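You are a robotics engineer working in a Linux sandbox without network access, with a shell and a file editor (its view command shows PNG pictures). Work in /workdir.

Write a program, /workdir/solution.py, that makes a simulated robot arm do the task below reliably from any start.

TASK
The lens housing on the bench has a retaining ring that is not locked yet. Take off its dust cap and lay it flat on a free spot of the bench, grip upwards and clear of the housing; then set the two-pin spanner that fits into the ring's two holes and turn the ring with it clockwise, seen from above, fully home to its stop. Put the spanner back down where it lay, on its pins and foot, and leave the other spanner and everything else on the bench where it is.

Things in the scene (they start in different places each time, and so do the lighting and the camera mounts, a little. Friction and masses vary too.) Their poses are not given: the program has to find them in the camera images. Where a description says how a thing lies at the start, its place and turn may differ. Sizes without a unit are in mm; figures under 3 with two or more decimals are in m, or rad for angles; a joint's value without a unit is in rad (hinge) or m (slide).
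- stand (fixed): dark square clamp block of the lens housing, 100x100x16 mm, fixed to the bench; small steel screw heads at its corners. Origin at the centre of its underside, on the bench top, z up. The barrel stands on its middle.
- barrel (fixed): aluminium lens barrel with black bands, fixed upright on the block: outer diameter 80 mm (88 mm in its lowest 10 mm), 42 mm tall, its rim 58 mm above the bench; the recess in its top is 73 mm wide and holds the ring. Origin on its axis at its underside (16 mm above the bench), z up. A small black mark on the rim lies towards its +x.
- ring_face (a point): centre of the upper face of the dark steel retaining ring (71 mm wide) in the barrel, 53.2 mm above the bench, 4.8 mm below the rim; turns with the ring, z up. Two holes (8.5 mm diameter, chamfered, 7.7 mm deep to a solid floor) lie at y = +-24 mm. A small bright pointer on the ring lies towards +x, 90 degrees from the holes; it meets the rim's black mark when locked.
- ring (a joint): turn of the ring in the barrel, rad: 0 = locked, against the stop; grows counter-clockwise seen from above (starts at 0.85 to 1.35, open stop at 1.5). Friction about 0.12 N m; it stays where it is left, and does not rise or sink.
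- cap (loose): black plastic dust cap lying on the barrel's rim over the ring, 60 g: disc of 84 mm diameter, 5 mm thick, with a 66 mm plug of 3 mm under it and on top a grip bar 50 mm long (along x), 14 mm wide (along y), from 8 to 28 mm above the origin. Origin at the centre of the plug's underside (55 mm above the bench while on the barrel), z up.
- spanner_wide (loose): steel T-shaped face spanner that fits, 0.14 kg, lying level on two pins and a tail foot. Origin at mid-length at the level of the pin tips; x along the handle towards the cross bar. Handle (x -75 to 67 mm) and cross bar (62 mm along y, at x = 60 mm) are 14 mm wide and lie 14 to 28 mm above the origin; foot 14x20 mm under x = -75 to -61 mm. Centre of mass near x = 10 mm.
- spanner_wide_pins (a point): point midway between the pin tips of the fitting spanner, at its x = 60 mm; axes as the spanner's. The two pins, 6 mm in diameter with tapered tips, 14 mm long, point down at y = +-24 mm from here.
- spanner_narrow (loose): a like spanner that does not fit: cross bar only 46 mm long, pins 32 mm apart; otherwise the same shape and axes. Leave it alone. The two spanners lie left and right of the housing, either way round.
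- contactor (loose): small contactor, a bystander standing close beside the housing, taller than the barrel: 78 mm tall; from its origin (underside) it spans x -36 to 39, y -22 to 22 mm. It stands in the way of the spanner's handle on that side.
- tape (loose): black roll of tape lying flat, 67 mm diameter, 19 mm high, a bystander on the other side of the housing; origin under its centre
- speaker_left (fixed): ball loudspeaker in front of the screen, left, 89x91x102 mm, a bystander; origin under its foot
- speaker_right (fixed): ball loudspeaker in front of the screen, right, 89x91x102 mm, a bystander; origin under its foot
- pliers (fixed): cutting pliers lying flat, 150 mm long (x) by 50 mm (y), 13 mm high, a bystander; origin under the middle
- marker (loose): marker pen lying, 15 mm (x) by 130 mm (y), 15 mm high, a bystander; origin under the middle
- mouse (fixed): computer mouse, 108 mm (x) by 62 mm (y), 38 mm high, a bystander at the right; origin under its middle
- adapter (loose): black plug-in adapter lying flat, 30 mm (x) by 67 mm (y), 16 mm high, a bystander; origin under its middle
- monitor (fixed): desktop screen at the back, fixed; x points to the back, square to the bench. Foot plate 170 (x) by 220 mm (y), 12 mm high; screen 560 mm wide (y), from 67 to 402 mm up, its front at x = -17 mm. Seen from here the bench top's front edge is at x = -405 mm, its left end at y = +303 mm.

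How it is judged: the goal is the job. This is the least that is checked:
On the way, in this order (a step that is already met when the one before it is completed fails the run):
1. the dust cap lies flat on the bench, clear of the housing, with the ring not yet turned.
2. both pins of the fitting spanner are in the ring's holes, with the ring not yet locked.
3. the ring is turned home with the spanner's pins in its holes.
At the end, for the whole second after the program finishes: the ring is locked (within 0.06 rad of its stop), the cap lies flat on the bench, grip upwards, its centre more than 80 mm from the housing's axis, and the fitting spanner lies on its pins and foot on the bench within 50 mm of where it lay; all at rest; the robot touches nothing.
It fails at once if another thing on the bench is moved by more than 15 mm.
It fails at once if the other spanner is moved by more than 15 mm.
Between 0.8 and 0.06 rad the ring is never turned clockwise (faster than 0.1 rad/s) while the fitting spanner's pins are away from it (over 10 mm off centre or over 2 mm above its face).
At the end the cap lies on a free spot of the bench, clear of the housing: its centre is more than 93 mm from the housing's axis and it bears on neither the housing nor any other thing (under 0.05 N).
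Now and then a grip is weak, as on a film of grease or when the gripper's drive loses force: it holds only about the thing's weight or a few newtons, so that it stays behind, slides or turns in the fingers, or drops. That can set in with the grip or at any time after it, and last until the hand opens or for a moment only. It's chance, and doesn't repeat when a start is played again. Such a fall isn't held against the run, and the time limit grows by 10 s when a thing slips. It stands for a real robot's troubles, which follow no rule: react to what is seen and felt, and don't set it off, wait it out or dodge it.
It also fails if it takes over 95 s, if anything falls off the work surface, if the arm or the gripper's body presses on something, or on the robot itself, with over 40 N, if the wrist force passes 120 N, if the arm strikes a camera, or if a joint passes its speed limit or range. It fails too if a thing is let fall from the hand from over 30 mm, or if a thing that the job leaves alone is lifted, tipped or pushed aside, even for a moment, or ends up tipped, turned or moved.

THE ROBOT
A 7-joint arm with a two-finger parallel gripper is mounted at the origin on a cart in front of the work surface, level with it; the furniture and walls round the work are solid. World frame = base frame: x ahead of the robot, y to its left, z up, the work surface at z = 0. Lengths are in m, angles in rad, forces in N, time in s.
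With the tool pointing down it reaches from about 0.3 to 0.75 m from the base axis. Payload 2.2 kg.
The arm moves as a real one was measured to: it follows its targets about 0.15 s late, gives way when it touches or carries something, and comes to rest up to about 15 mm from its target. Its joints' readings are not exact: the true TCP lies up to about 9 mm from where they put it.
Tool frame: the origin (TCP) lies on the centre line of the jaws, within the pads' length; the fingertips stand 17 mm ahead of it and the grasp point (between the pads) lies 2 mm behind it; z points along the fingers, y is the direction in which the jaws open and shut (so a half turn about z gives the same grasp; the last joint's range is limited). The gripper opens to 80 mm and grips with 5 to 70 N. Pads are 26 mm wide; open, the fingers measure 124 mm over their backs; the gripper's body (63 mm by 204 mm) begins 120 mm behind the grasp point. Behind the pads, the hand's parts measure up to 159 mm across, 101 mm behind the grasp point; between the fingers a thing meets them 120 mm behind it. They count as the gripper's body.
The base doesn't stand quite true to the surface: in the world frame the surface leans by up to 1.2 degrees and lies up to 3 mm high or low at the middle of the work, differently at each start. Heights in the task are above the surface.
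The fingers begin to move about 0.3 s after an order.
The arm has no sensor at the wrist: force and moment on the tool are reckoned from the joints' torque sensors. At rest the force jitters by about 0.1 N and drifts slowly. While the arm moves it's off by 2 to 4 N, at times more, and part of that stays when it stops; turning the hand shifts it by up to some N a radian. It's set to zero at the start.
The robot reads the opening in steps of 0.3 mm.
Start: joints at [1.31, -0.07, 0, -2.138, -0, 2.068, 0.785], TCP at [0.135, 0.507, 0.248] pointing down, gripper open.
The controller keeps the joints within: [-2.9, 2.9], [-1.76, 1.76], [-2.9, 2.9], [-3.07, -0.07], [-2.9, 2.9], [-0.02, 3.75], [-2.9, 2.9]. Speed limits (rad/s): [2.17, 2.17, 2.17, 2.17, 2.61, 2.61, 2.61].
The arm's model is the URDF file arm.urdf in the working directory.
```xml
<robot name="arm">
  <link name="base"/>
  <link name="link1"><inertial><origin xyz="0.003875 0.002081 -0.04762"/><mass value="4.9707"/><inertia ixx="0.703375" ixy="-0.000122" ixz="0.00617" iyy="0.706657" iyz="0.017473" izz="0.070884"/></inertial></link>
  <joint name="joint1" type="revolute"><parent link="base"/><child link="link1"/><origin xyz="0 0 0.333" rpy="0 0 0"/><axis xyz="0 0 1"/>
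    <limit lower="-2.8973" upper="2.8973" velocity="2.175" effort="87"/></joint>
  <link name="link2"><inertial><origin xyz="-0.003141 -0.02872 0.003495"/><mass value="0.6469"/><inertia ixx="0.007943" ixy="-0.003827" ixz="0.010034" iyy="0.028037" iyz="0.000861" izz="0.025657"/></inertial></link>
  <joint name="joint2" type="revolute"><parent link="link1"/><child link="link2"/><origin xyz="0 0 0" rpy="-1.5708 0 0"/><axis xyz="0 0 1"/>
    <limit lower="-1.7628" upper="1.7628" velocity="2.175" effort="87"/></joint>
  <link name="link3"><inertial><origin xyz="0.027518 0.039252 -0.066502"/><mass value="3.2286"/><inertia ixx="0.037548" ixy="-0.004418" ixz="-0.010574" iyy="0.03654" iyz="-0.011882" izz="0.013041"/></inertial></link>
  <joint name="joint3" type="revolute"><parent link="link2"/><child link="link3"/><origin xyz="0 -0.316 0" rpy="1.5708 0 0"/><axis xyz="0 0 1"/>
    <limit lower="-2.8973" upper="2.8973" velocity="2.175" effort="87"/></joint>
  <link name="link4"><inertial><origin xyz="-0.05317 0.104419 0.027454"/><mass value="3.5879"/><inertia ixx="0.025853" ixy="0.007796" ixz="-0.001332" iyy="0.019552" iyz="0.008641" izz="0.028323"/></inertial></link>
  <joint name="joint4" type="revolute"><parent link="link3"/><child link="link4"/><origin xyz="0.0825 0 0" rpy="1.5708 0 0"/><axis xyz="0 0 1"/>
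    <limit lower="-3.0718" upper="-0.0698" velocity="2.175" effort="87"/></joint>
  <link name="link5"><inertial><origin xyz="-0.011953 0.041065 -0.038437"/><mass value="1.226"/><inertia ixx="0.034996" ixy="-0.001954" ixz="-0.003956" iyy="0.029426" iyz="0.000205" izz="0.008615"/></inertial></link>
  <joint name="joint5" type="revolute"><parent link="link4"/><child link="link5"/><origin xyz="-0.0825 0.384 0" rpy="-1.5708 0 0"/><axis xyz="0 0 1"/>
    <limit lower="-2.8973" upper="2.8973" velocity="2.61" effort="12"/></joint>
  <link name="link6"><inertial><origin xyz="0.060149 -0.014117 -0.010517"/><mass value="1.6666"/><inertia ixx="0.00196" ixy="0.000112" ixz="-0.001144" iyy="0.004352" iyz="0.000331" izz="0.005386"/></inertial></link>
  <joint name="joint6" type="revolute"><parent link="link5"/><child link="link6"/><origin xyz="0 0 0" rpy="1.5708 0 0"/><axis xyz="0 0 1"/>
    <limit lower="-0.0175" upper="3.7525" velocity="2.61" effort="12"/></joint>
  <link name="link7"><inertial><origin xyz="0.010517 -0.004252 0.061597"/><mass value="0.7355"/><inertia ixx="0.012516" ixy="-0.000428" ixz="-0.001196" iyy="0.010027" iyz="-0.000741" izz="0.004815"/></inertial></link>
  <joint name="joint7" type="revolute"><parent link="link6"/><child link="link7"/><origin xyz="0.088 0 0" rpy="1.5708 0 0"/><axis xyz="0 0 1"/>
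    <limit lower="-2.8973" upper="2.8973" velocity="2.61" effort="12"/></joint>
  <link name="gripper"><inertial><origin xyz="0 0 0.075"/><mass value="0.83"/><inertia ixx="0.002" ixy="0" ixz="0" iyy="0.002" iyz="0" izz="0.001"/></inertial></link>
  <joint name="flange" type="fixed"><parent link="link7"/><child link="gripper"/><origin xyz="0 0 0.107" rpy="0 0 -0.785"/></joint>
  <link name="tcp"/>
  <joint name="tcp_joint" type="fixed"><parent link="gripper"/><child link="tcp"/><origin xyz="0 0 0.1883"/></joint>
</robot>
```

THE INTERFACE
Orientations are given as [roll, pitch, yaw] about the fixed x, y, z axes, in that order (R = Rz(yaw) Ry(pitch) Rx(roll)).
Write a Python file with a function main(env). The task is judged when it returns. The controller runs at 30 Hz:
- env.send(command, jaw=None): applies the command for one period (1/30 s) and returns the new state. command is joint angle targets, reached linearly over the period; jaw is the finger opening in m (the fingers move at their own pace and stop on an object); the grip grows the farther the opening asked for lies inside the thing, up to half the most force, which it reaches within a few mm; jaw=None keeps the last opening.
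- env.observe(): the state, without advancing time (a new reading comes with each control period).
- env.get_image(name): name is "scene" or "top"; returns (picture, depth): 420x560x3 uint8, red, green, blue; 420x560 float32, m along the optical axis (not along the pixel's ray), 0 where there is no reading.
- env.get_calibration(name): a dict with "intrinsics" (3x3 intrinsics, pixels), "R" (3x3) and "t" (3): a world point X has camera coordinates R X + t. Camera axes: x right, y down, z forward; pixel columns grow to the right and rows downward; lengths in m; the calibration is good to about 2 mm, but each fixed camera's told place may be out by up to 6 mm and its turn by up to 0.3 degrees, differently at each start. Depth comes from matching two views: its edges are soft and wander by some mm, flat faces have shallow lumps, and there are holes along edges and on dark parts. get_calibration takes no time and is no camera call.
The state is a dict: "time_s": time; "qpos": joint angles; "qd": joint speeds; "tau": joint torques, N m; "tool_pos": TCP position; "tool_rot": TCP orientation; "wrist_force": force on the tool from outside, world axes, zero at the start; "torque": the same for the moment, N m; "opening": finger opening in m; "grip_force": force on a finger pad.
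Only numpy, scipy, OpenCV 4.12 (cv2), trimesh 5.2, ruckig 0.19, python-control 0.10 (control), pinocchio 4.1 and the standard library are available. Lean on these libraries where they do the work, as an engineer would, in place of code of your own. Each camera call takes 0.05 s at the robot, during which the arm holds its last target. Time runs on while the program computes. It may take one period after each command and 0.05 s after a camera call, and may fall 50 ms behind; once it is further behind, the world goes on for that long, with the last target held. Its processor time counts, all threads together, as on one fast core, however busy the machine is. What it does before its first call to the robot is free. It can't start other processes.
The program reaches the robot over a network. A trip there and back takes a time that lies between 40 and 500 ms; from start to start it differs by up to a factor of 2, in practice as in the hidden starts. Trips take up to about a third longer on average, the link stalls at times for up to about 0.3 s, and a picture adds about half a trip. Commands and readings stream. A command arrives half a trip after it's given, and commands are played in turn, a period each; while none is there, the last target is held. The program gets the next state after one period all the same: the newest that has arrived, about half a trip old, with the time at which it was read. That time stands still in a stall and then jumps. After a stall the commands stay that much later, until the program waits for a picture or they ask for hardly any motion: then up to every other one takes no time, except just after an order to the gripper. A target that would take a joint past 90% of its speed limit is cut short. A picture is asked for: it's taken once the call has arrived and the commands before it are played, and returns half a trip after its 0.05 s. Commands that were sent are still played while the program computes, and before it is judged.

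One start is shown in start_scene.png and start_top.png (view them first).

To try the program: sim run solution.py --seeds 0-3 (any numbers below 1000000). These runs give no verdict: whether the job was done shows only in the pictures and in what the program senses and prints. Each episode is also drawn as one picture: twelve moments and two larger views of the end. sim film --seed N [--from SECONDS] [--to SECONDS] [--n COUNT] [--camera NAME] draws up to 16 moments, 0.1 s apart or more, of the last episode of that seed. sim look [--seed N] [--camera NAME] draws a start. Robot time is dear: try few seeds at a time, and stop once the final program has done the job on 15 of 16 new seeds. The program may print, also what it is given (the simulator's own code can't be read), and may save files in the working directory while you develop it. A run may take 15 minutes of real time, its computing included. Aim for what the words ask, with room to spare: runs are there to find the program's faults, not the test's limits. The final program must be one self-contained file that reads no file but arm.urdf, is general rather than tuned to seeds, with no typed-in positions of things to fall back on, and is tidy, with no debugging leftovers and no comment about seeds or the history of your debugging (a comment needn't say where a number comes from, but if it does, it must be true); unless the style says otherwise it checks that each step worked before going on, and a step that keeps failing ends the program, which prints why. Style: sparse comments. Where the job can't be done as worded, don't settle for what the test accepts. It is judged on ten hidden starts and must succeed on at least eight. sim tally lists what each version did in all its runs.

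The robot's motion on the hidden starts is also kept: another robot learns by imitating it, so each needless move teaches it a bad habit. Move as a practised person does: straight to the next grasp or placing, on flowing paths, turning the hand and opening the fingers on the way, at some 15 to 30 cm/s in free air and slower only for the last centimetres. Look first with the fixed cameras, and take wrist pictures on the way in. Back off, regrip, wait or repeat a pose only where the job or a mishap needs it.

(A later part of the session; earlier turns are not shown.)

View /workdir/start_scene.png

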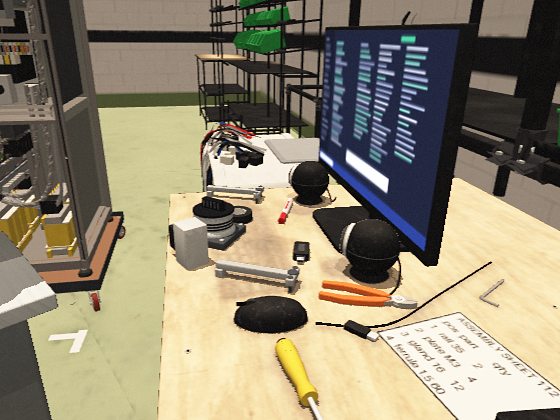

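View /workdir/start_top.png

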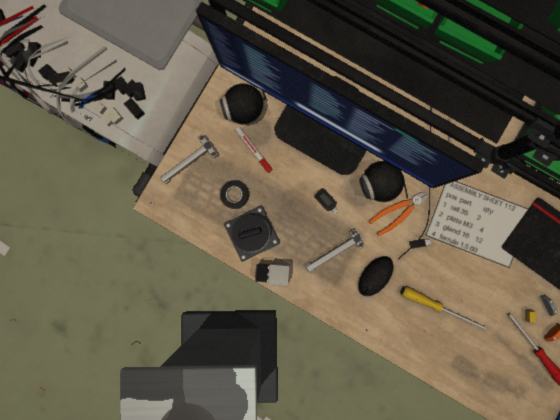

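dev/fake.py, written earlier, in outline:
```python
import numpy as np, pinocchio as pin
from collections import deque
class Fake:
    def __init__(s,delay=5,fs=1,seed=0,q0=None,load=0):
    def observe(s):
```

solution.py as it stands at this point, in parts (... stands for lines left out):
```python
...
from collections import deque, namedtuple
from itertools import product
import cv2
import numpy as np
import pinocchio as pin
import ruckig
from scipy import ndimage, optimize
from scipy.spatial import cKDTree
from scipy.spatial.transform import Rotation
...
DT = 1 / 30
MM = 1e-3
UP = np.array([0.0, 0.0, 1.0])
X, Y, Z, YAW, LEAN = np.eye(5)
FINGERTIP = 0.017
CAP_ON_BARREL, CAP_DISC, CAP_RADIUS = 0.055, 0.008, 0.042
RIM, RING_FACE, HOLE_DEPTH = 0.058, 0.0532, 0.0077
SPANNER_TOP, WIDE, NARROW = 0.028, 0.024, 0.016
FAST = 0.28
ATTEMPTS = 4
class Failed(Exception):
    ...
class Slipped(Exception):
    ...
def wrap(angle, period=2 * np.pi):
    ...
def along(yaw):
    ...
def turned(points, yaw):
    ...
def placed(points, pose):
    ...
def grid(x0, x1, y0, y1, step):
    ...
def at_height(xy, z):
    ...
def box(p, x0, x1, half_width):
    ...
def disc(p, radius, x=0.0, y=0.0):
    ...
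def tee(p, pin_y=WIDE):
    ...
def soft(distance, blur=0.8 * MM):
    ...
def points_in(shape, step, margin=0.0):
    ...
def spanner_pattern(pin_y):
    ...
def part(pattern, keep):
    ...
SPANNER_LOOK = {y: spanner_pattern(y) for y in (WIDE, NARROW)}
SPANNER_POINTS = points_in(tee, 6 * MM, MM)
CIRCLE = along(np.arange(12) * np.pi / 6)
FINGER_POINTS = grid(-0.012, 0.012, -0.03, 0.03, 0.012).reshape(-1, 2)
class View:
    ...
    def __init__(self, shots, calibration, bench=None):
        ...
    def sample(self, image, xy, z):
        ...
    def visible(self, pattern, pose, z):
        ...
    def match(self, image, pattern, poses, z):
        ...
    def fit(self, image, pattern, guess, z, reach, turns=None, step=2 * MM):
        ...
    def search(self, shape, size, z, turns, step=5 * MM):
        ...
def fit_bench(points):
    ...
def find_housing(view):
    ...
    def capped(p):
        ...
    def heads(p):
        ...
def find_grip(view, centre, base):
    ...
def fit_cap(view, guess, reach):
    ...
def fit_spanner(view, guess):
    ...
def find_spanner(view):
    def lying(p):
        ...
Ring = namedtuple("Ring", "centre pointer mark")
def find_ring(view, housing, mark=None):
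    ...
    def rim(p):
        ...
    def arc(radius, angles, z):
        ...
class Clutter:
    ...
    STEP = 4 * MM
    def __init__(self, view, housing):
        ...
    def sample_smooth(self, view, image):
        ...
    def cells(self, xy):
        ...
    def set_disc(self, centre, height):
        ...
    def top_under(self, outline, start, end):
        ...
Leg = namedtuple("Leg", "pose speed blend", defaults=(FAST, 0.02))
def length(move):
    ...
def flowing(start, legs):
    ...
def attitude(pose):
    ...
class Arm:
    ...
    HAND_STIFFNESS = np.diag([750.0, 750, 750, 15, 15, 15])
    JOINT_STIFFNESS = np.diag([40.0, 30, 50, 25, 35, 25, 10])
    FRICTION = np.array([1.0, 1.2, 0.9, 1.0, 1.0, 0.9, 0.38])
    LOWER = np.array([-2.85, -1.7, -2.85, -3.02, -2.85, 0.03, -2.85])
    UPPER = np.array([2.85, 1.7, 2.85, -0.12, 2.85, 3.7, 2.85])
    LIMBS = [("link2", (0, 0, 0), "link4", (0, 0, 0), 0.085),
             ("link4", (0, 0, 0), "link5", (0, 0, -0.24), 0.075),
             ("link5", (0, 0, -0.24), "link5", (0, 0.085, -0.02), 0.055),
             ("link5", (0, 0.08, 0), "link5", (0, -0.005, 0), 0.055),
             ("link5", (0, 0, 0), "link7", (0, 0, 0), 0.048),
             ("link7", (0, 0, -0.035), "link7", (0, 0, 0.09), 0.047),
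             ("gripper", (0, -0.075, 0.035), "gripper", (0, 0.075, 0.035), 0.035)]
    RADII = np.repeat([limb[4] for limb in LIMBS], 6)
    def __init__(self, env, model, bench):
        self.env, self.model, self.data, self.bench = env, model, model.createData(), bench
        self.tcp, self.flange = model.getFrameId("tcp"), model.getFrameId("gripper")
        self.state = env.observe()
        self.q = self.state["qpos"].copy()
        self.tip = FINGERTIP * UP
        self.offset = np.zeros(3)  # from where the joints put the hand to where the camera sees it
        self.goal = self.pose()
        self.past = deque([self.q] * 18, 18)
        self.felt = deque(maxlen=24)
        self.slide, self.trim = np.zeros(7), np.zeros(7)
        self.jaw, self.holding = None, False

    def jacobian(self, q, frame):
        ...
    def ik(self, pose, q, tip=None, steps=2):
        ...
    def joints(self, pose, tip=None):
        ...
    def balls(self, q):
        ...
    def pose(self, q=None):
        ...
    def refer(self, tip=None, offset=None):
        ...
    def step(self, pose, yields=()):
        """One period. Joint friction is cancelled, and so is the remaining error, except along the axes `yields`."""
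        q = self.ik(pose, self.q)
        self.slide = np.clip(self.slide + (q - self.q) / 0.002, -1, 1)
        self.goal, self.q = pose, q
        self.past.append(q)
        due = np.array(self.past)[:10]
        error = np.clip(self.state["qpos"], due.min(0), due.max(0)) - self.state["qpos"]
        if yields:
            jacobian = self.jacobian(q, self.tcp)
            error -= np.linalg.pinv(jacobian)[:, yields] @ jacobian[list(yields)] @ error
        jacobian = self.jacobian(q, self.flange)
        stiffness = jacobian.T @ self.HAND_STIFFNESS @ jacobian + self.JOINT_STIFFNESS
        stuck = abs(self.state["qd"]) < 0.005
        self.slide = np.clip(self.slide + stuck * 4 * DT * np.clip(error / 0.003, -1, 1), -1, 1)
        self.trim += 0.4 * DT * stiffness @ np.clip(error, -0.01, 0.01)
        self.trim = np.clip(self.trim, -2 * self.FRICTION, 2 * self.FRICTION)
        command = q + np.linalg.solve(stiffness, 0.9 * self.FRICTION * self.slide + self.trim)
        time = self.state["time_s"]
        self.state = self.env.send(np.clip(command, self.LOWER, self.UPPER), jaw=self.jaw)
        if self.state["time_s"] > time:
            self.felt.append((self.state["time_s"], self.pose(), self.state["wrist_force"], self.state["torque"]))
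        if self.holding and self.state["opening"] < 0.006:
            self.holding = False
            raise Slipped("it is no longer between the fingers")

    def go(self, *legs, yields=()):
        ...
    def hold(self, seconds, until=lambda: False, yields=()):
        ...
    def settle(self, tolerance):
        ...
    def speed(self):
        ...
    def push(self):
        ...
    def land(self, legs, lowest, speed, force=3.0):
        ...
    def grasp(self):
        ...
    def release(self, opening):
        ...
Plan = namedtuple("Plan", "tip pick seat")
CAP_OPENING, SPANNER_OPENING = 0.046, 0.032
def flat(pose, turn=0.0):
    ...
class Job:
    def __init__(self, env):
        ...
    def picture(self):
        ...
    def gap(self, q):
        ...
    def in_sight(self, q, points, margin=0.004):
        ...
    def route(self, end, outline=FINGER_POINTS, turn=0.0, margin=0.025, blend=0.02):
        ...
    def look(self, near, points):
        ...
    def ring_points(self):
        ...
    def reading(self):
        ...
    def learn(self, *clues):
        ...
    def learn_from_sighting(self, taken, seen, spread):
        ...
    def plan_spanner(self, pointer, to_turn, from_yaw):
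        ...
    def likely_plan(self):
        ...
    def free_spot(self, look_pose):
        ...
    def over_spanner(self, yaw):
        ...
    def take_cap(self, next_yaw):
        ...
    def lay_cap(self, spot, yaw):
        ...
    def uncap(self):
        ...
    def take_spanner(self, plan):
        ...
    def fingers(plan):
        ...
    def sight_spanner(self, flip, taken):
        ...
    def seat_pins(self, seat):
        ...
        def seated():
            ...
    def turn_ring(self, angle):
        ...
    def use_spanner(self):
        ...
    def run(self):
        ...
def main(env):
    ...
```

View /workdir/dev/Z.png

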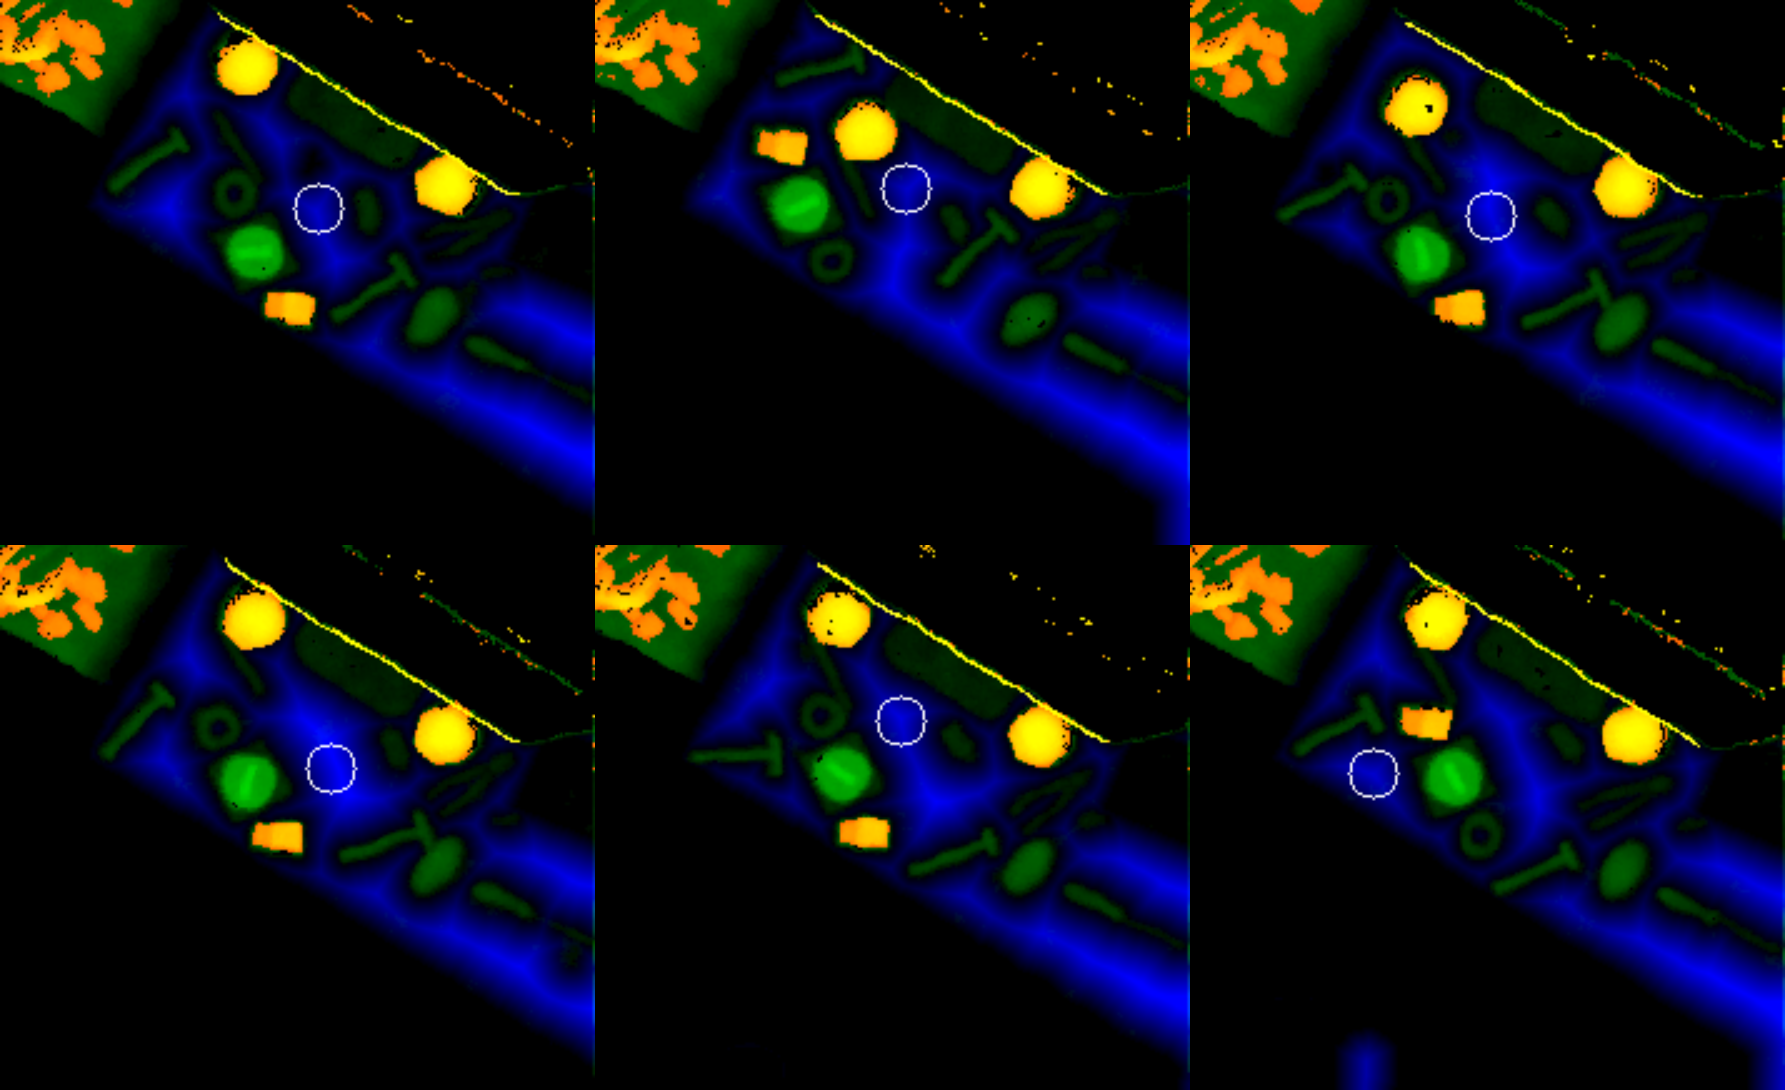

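```bash
cd /workdir; mkdir -p old; mv data/run_* old/; cat > dev/go.sh <<'E'
cd /workdir; cat solution.py dev/log.py > dev/x.py; sim run dev/x.py --seeds $1
E
sh dev/go.sh 0-3
```

```text
seed 0: ran (30.62 s, 1.83 s of it while the program computed)
  peaks (forces smoothed over 0.04 s; joint_speed as a share of its limit): {'wrist_N': 12.87, 'joint_speed': 0.68}
  printed:
    cap down at 0.2 mm
    cap [7.62 2.93] 0.9568302631378174 0.683728
    offset [1.69 6.2  0.39]
    ring Ring(centre=array([ 0.54, -0.08]), pointer=np.float64(1.08), mark=np.float64(-0.050000000000000266)) 1.1300000000000003 [0.18 0.05] [ 0.54 -0.08]
    plan Plan(tip=array([ 0.05, -0.  ,  0.04]), pick=array([ 0.51, -0.4 ,  0.  , -0.81, -0.2 ]), seat=array([ 0.54, -0.08,  0.05,  1.08, -0.2 ]))
    picked [ 0.85  1.4  -0.9   1.89  2.37]
    sight 1068 1.0 [ 1.12 -0.86  0.  ] 0.822170078754425 [ 1.51 -0.35 -3.44 -0.08  1.9 ]
    offset [2.59 5.5  0.39]
    pre [-0.79  0.56  4.56 -0.34  0.46]
    contact [ -0.06   0.17 -10.42  -1.06  -2.16]
    Traceback (most recent call last):
      File "/workdir/dev/x.py", line 836, in main
        try: _main(r)
             ~~~~~^^^
      File "/workdir/dev/x.py", line 818, in main
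        Job(env).run()
        ~~~~~~~~~~~~^^
      File "/workdir/dev/x.py", line 808, in run
        self.use_spanner()
        ~~~~~~~~~~~~~~~~^^
      File "/workdir/dev/x.py", line 794, in use_spanner
        self.turn_ring(ring.pointer - ring.mark)
        ~~~~~~~~~~~~~~^^^^^^^^^^^^^^^^^^^^^^^^^^
      File "/workdir/dev/x.py", line 778, in turn_ring
        raise Slipped("the ring's stop was not felt")
    program.Slipped: the ring's stop was not felt
    
    data/run_216697129.pkl
seed 1: ran (31.57 s, 1.92 s of it while the program computed)
  peaks (forces smoothed over 0.04 s; joint_speed as a share of its limit): {'wrist_N': 17.13, 'joint_speed': 0.7}
  printed:
    cap down at -3.5 mm
    cap [-4.52  9.53] 0.9715437889099121 0.6947862
    offset [-3.6  11.35 -4.92]
    ring Ring(centre=array([ 0.46, -0.12]), pointer=np.float64(5.149592653589793), mark=np.float64(4.079592653589793)) 1.0700000000000003 [0.18 0.14] [ 0.46 -0.12]
    plan Plan(tip=array([-0.05, -0.  ,  0.03]), pick=array([ 0.41, -0.41,  0.  ,  2.01,  0.  ]), seat=array([ 0.46, -0.12,  0.05,  2.01,  0.  ]))
    picked [ 2.67 -0.61  0.43  0.96  3.9 ]
    sight 977 1.0 [-1.56  0.94  0.  ] 0.8794232606887817 [ 0.64 -0.49 -1.87  0.53 -0.75]
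    offset [-4.22 11.52 -4.92]
    pre [-0.98 -0.18  4.38 -0.76 -0.8 ]
    contact [  0.13  -0.11 -11.31  -0.25   1.48]
    Traceback (most recent call last):
      File "/workdir/dev/x.py", line 836, in main
        try: _main(r)
             ~~~~~^^^
      File "/workdir/dev/x.py", line 818, in main
        Job(env).run()
        ~~~~~~~~~~~~^^
      File "/workdir/dev/x.py", line 808, in run
        self.use_spanner()
        ~~~~~~~~~~~~~~~~^^
      File "/workdir/dev/x.py", line 794, in use_spanner
        self.turn_ring(ring.pointer - ring.mark)
        ~~~~~~~~~~~~~~^^^^^^^^^^^^^^^^^^^^^^^^^^
      File "/workdir/dev/x.py", line 778, in turn_ring
        raise Slipped("the ring's stop was not felt")
    program.Slipped: the ring's stop was not felt
    
    data/run_216700726.pkl
seed 2: ran (29.1 s, 1.95 s of it while the program computed)
  peaks (forces smoothed over 0.04 s; joint_speed as a share of its limit): {'wrist_N': 14.68, 'joint_speed': 0.47}
  printed:
    cap down at 0.7 mm
    cap [9.47 0.08] 0.9650319814682007 0.7342167
    offset [3.17 5.9  2.32]
    ring Ring(centre=array([ 0.47, -0.16]), pointer=np.float64(4.781592653589794), mark=np.float64(3.8015926535897933)) 0.9800000000000004 [0.11 0.09] [ 0.47 -0.16]
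    plan Plan(tip=array([-0.05, -0.  ,  0.03]), pick=array([ 0.44, -0.39,  0.  ,  2.19,  0.  ]), seat=array([ 0.47, -0.16,  0.05,  1.64,  0.  ]))
    picked [ 1.74  0.31 -0.82 -1.02 -0.3 ]
    sight 930 1.0 [0.08 1.17 0.  ] 0.7691169381141663 [ 0.27 -0.57 -2.96 -0.38 -0.54]
    offset [3.34 5.71 2.32]
    pre [-0.93 -0.05  4.56 -2.17 -0.04]
    contact [-0.18 -0.14 -8.79 -0.5   0.44]
    Traceback (most recent call last):
      File "/workdir/dev/x.py", line 836, in main
        try: _main(r)
             ~~~~~^^^
      File "/workdir/dev/x.py", line 818, in main
        Job(env).run()
        ~~~~~~~~~~~~^^
      File "/workdir/dev/x.py", line 808, in run
        self.use_spanner()
        ~~~~~~~~~~~~~~~~^^
      File "/workdir/dev/x.py", line 794, in use_spanner
        self.turn_ring(ring.pointer - ring.mark)
        ~~~~~~~~~~~~~~^^^^^^^^^^^^^^^^^^^^^^^^^^
      File "/workdir/dev/x.py", line 778, in turn_ring
        raise Slipped("the ring's stop was not felt")
    program.Slipped: the ring's stop was not felt
    
    data/run_216693032.pkl
seed 3: ran (28.82 s, 0.91 s of it while the program computed)
  peaks (forces smoothed over 0.04 s; joint_speed as a share of its limit): {'wrist_N': 14.83, 'joint_speed': 0.53}
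  printed:
    cap down at -0.2 mm
    cap [-3.25 -2.49] 0.854533314704895 0.7714852
    offset [-7.74  1.42 -1.78]
    ring Ring(centre=array([ 0.49, -0.15]), pointer=np.float64(5.677592653589793), mark=np.float64(4.517592653589793)) 1.1600000000000001 [0.01 0.2 ] [ 0.49 -0.15]
    plan Plan(tip=array([-0.05, -0.  ,  0.03]), pick=array([ 0.42, -0.42,  0.  ,  1.91,  0.  ]), seat=array([ 0.49, -0.15,  0.05,  2.54,  0.  ]))
    picked [ 1.05  0.6  -2.46 -0.6  -1.81]
    sight 820 1.0 [0.87 0.83 0.  ] 0.5237608551979065 [ 0.96 -0.67 -1.15  2.13  6.99]
    offset [-8.2   2.81 -1.78]
    pre [-0.77  0.24  5.64  1.02 -0.62]
    contact [-0.16  0.31 -5.89  1.69  5.11]
    Traceback (most recent call last):
      File "/workdir/dev/x.py", line 836, in main
        try: _main(r)
             ~~~~~^^^
      File "/workdir/dev/x.py", line 818, in main
        Job(env).run()
        ~~~~~~~~~~~~^^
      File "/workdir/dev/x.py", line 808, in run
        self.use_spanner()
        ~~~~~~~~~~~~~~~~^^
      File "/workdir/dev/x.py", line 794, in use_spanner
        self.turn_ring(ring.pointer - ring.mark)
        ~~~~~~~~~~~~~~^^^^^^^^^^^^^^^^^^^^^^^^^^
      File "/workdir/dev/x.py", line 778, in turn_ring
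        raise Slipped("the ring's stop was not felt")
    program.Slipped: the ring's stop was not felt
    
    data/run_216698222.pkl
seed 0 drawn, picture: /workdir/pics/film_12_0.png
seed 1 drawn, picture: /workdir/pics/film_12_1.png
seed 2 drawn, picture: /workdir/pics/film_12_2.png
seed 3 drawn, picture: /workdir/pics/film_12_3.png
4 run
```

```bash
cd /workdir; cat > dev/pl.py <<'E'
import sys,numpy as np, pickle, glob, matplotlib; matplotlib.use('Agg'); import matplotlib.pyplot as P
fs=sys.argv[3:]; t0,t1=float(sys.argv[1]),float(sys.argv[2])
fig,a=P.subplots(7,len(fs),figsize=(min(22,11*len(fs)),16),squeeze=False)
for k,f in enumerate(fs):
    o=pickle.load(open(f,'rb')); L=o['log']; g=lambda n:np.array([l[2][n] for l in L]); t=g('time_s'); m=(t>t0)&(t<t1); t=t[m]
    p=g('tool_pos')[m]; r=g('tool_rot')[m]
    a[0,k].plot(t,p[:,2]*1e3);a[0,k].set_title(f+' z'); a[1,k].plot(t,(p[:,:2]-p[-1,:2])*1e3);a[2,k].plot(t,np.unwrap(r[:,2]));a[3,k].plot(t,g('wrist_force')[m]);a[4,k].plot(t,g('torque')[m]);a[5,k].plot(t,g('opening')[m]*1e3);a[5,k].plot(t,g('grip_force')[m])
    a[6,k].plot(t[3:],np.linalg.norm(p[3:]-p[:-3],axis=1)/np.maximum(t[3:]-t[:-3],.05))
for x in a.ravel():x.grid()
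P.tight_layout();P.savefig('dev/Z.png',dpi=85)
E
python dev/pl.py 19.5 40 data/run_*
```

View /workdir/dev/Z.png

View /workdir/pics/film_12_0.png

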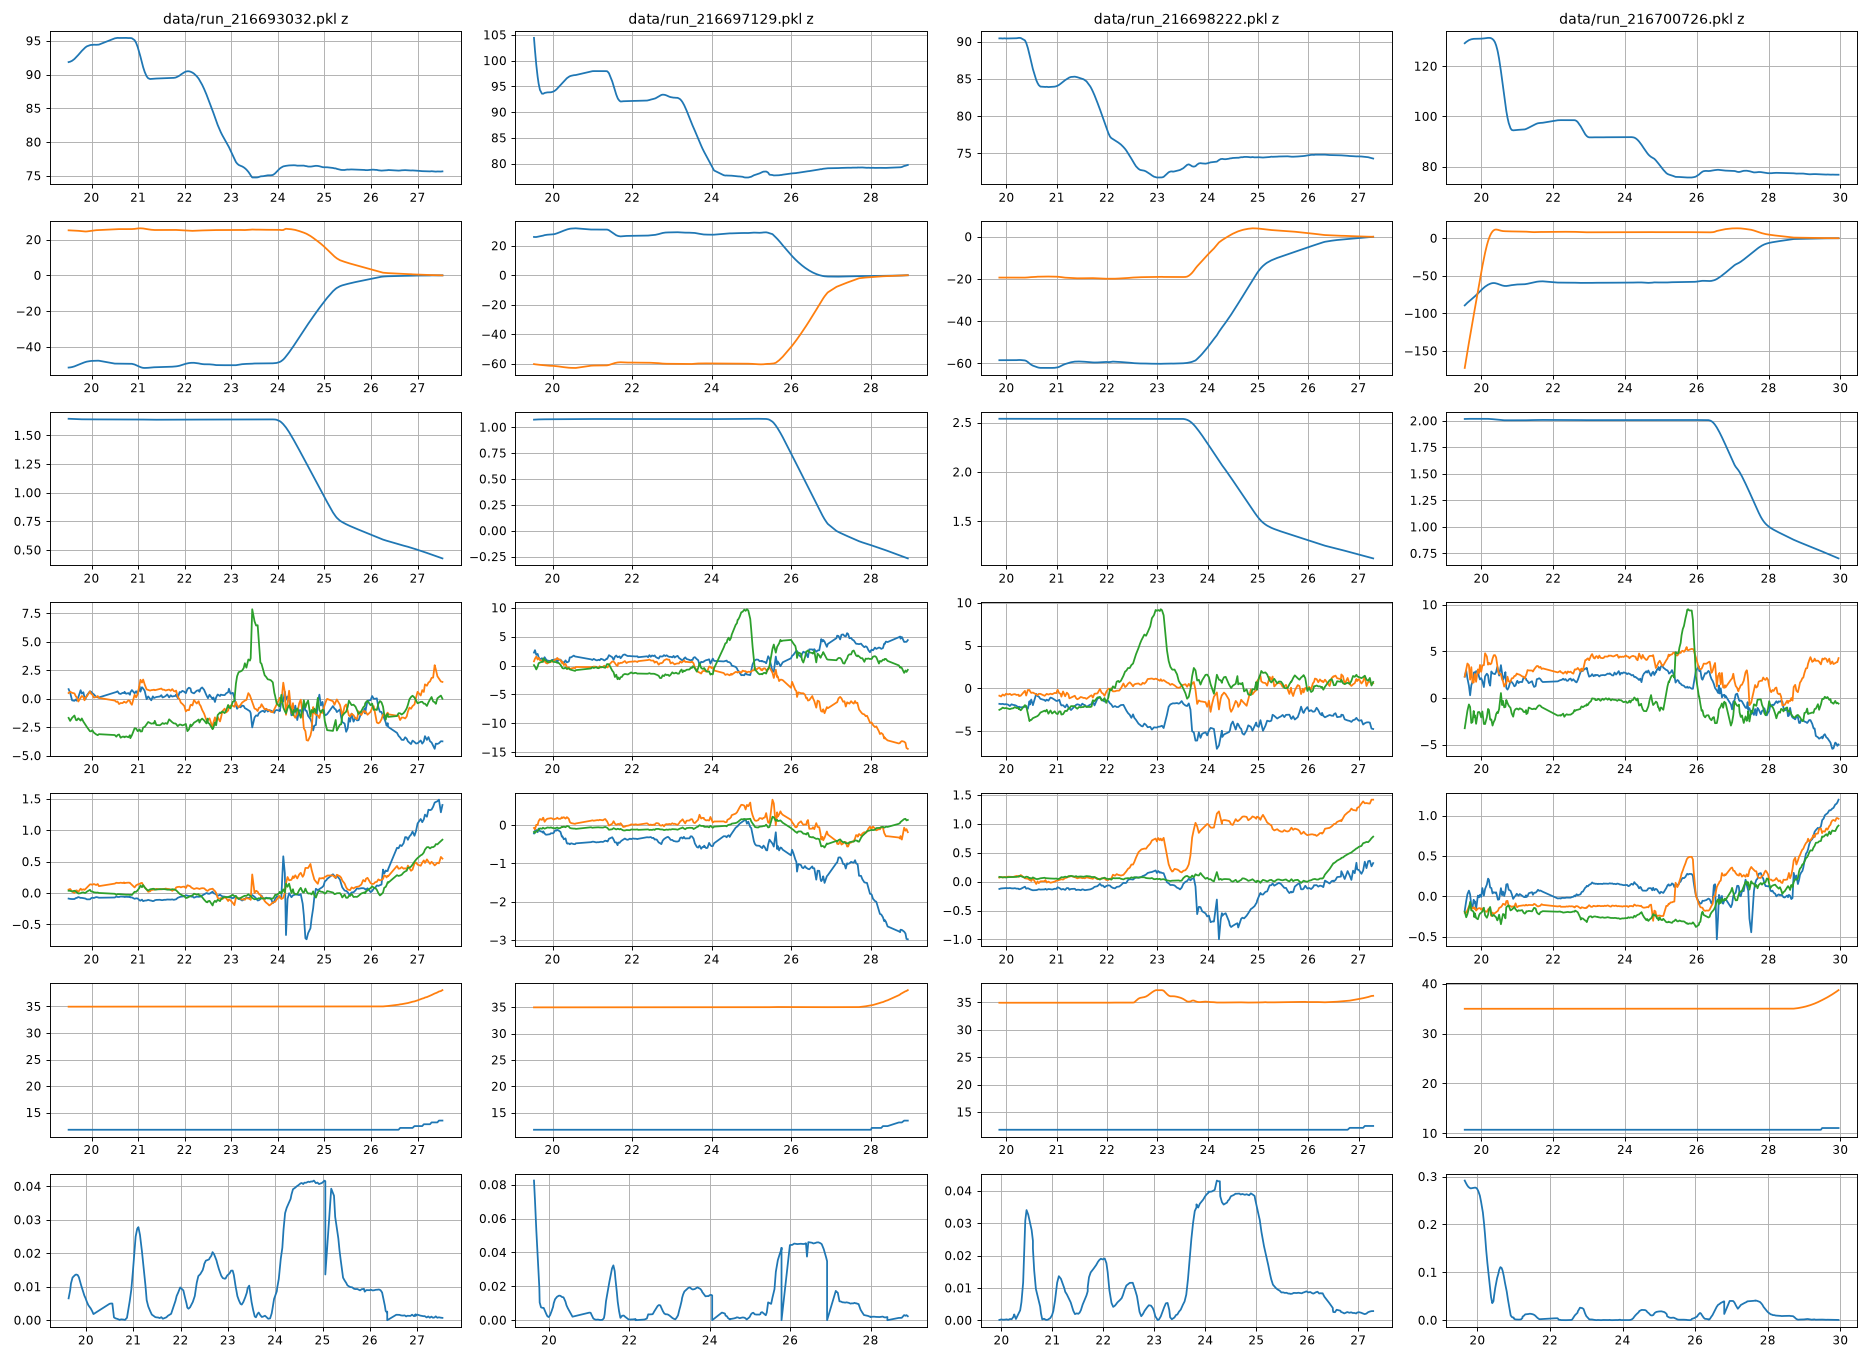

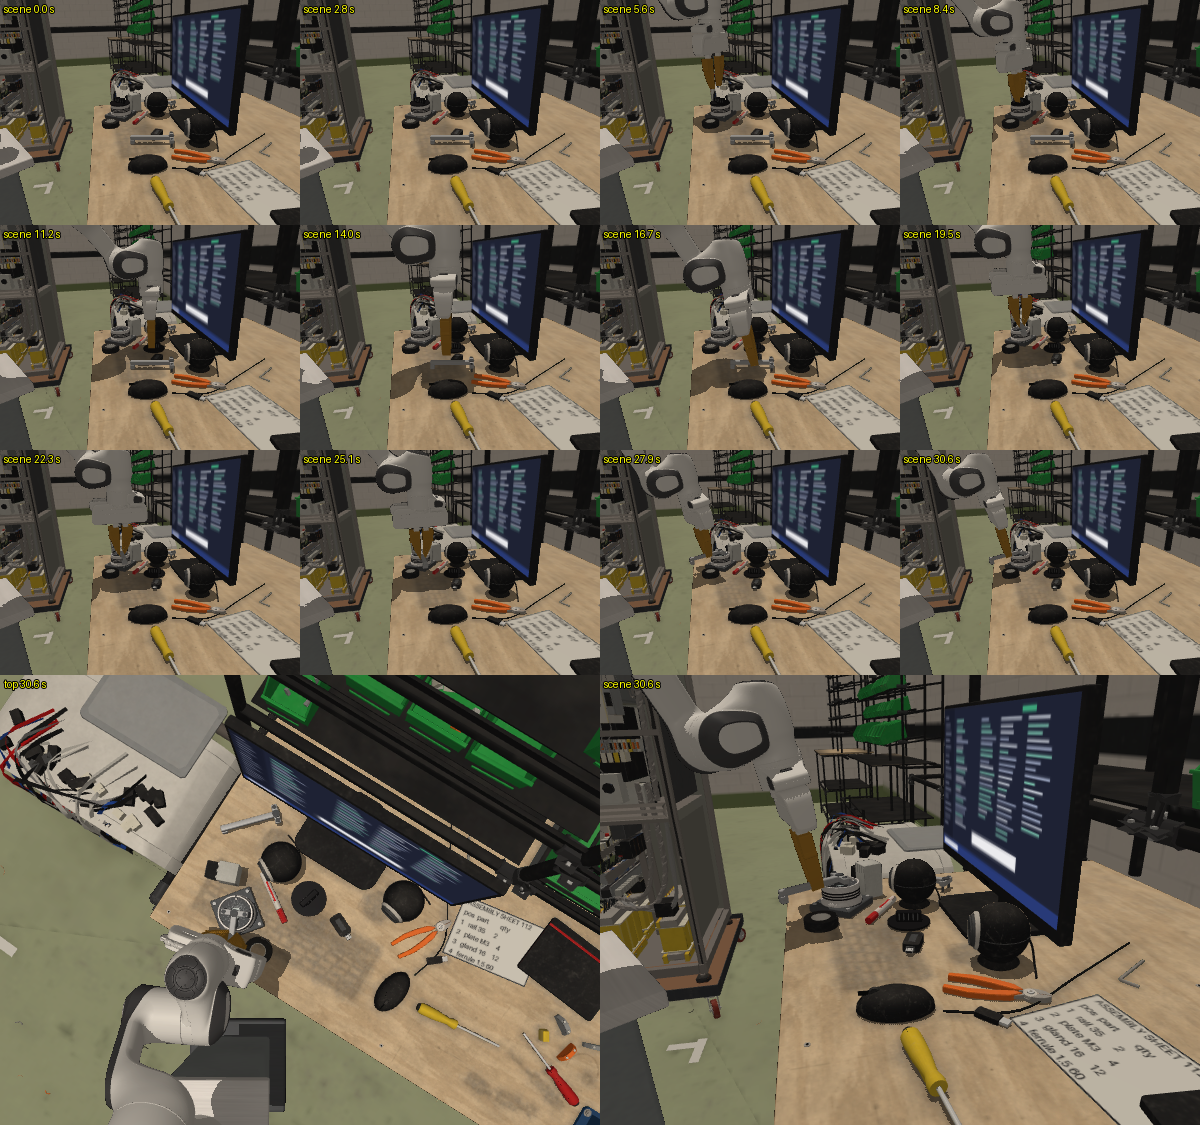

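```bash
cd /workdir; cat > dev/t5.py <<'E'
import numpy as np,pickle,glob,pinocchio as pin
np.set_printoptions(precision=3,suppress=True)
for f in sorted(glob.glob('data/run_*')):
    L=pickle.load(open(f,'rb'))['log']; g=lambda n:np.array([l[2][n] for l in L])
    R=np.array([pin.rpy.rpyToMatrix(r) for r in g('tool_rot')]); F=np.einsum('nji,nj->ni',R,g('wrist_force')); M=np.einsum('nji,nj->ni',R,g('torque'))
    F=(F[-1]-F[-45]); M=M[-1]-M[-45]; print(F,M)
    t=g('time_s'); i=np.argmax(g('grip_force')>.3); print(np.c_[t,g('tool_pos')[:,2]*1e3,g('grip_force'),g('wrist_force')][i-3:i+16:2])
E
python dev/t5.py
python - <<'E'
s=open('/workdir/solution.py').read()
s=s.replace("""        command = q + np.linalg.solve(stiffness, 0.9 * self.FRICTION * self.slide + self.trim)
""","""        speeding = np.clip((q - 2 * self.past[-2] + self.past[-3]) / DT ** 2, -4, 4)
        self.inertial += 0.5 * (pin.crba(self.model, self.data, q) @ speeding - self.inertial)
        torque = FF * self.FRICTION * self.slide + self.trim + IN * self.inertial + self.load * jacobian[2]
        command = q + np.linalg.solve(stiffness, torque)
""").replace("self.slide, self.trim = np.zeros(7), np.zeros(7)","self.slide, self.trim, self.inertial = np.zeros((3, 7))\n        self.load = 0.0")
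open('/workdir/solution.py','w').write(s)
E
cat > dev/tune.py <<'E'
import sys; sys.path[:0]=['.','dev']
from fake import Fake
import solution as S
from solution import *
np.set_printoptions(precision=1,suppress=True,linewidth=160)
model=pin.buildModelFromUrdf('arm.urdf')
def trial(p):
    S.FF,S.IN=p; out=[]
    for seed,delay in ((1,7),(2,9),(3,12),(4,10)):
        r=np.random.default_rng(seed)
        e=Fake(delay,seed=seed); a=Arm(e,model,pin.SE3.Identity())
        def err():
            d=a.pose()-a.goal
            return [np.hypot(*d[:2])*1e3,d[2]*1e3,abs(d[3])*1e3]
        for k in range(4):
            p=np.array([.45,-.3,.1,-1,0])+r.uniform(-1,1,5)*[.1,.1,0,.5,0] if k%2 else np.array([.48,-.12,.1,0,0])+r.uniform(-1,1,5)*[.05,.06,0,2,0]
            a.go(Leg(a.goal+.03*Z),Leg(p),Leg(p-.04*Z)); a.hold(.45); e1=err()
            p=a.goal+r.uniform(-1,1,5)*[.003,.003,0,0,0]-.005*Z; a.go(Leg(p,.05),Leg(p-.008*Z,.016,.003)); a.hold(.4);  out.append(e1+err())
    return np.sqrt(np.mean(np.square(out),0)),np.mean(out,0)[[1,4]]
from multiprocessing import Pool
Ps=list(product((.7,.9),(0,.5,.8,1,1.3)))
with Pool(4) as pool:
    for p,r in zip(Ps,pool.map(trial,Ps)): print(p,r)
E
OMP_NUM_THREADS=1 python dev/tune.py; python dev/pl.py 0 22 data/run_216697129.pkl data/run_216700726.pkl
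```

View /workdir/dev/Z.png

```text
[-2.401 -3.426 -0.925] [ 1.363  0.145 -0.763]
[[ 6.833 84.844  0.     0.984 -0.691  0.475]
 [ 6.892 82.937  0.05   1.398  0.041  0.717]
 [ 6.95  81.839  4.907 -1.595  1.156  8.825]
 [ 7.042 81.971  3.282 -1.015  0.296  7.275]
 [ 7.108 81.917  3.763 -1.248  0.785  7.996]
 [ 7.158 81.753  4.678 -1.625  1.364  9.794]
 [ 7.242 81.534  5.841 -2.52   1.601 12.333]
 [ 7.283 81.432  6.413 -3.007  1.651 13.537]
 [ 7.325 81.346  6.973 -3.09   1.88  14.602]
 [ 7.442 81.262  7.103 -2.089  1.995 14.792]]
[2.341 6.447 3.334] [-1.705  0.437 -0.926]
[[  6.508  90.505   0.      0.527 -12.473   0.027]
 [  6.575  88.207   0.      0.725 -12.113  -0.33 ]
 [  6.65   86.363   4.926  -1.756 -11.705   8.435]
 [  6.717  86.479   3.65   -1.162 -11.203   6.528]
 [  6.767  86.513   3.407  -1.034 -11.039   6.122]
 [  6.825  86.405   3.827  -1.233 -10.609   7.177]
 [  6.908  86.164   5.208  -2.14  -10.172  10.009]
 [  6.983  86.038   5.876  -2.58  -10.147  11.339]
 [  7.042  86.035   5.768  -2.198 -10.191  11.116]
 [  7.117  86.093   5.545  -2.105 -10.263  10.515]]
[-1.113 -1.759  0.273] [ 0.577 -0.086 -0.766]
[[ 5.7   81.579  0.    -0.97  -0.4   -0.931]
 [ 5.75  79.845  0.    -0.64  -0.726 -0.439]
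 [ 5.817 78.348  5.375 -2.938 -0.149  9.142]
 [ 5.9   78.511  3.708 -2.747 -0.113  6.508]
 [ 5.95  78.521  3.776 -2.348 -0.007  6.183]
 [ 6.    78.416  4.319 -2.652  0.581  7.255]
 [ 6.067 78.219  5.413 -3.143  1.281  9.649]
 [ 6.15  78.016  6.034 -3.072  1.557 11.111]
 [ 6.208 77.864  6.406 -2.806  0.58  12.03 ]
 [ 6.275 77.828  5.959 -1.346  0.404 11.403]]
[ 0.337 -5.892 -0.398] [ 1.365  0.155 -0.846]
[[ 6.425 86.006  0.    -5.813  1.257  0.526]
 [ 6.492 84.617  0.    -4.3    0.261  0.047]
 [ 6.558 83.045  3.004 -4.908  1.271  5.332]
 [ 6.617 82.79   3.385 -5.873  1.612  7.127]
 [ 6.717 82.676  3.957 -5.725  1.635  8.242]
 [ 6.783 82.432  5.239 -6.187  1.78  10.899]
 [ 6.85  82.251  6.345 -6.699  2.399 13.08 ]
 [ 6.892 82.148  6.958 -7.001  2.399 14.324]
 [ 6.917 82.12   7.338 -7.028  2.782 14.938]
 [ 7.042 81.96   8.288 -6.901  3.101 17.105]]
(0.7, 0) (array([1.6, 2.3, 6.8, 1.3, 1.5, 4.2]), array([-2.2,  1.4]))
(0.7, 0.5) (array([1.6, 0.8, 7.6, 1.2, 1.2, 4.6]), array([-0.6,  1.1]))
(0.7, 0.8) (array([1.8, 0.6, 7.5, 1.2, 1.1, 4.4]), array([0.3, 1.1]))
(0.7, 1) (array([1.7, 0.9, 7. , 1.1, 1.1, 4.1]), array([0.7, 1.1]))
(0.7, 1.3) (array([1.8, 1.4, 6.6, 1. , 1.2, 3.8]), array([1.3, 1.1]))
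(0.9, 0) (array([1.6, 2.6, 3.7, 0.9, 1.2, 1.8]), array([-2.6,  1.2]))
(0.9, 0.5) (array([1.3, 1. , 3.6, 0.8, 0.8, 1.8]), array([-0.9,  0.8]))
(0.9, 0.8) (array([1.1, 0.3, 4. , 0.7, 0.7, 2. ]), array([-0.1,  0.7]))
(0.9, 1) (array([1.2, 0.5, 3.8, 0.8, 0.7, 2.1]), array([0.3, 0.7]))
(0.9, 1.3) (array([1.2, 1.1, 3.6, 0.9, 0.9, 2.1]), array([1. , 0.8]))
```

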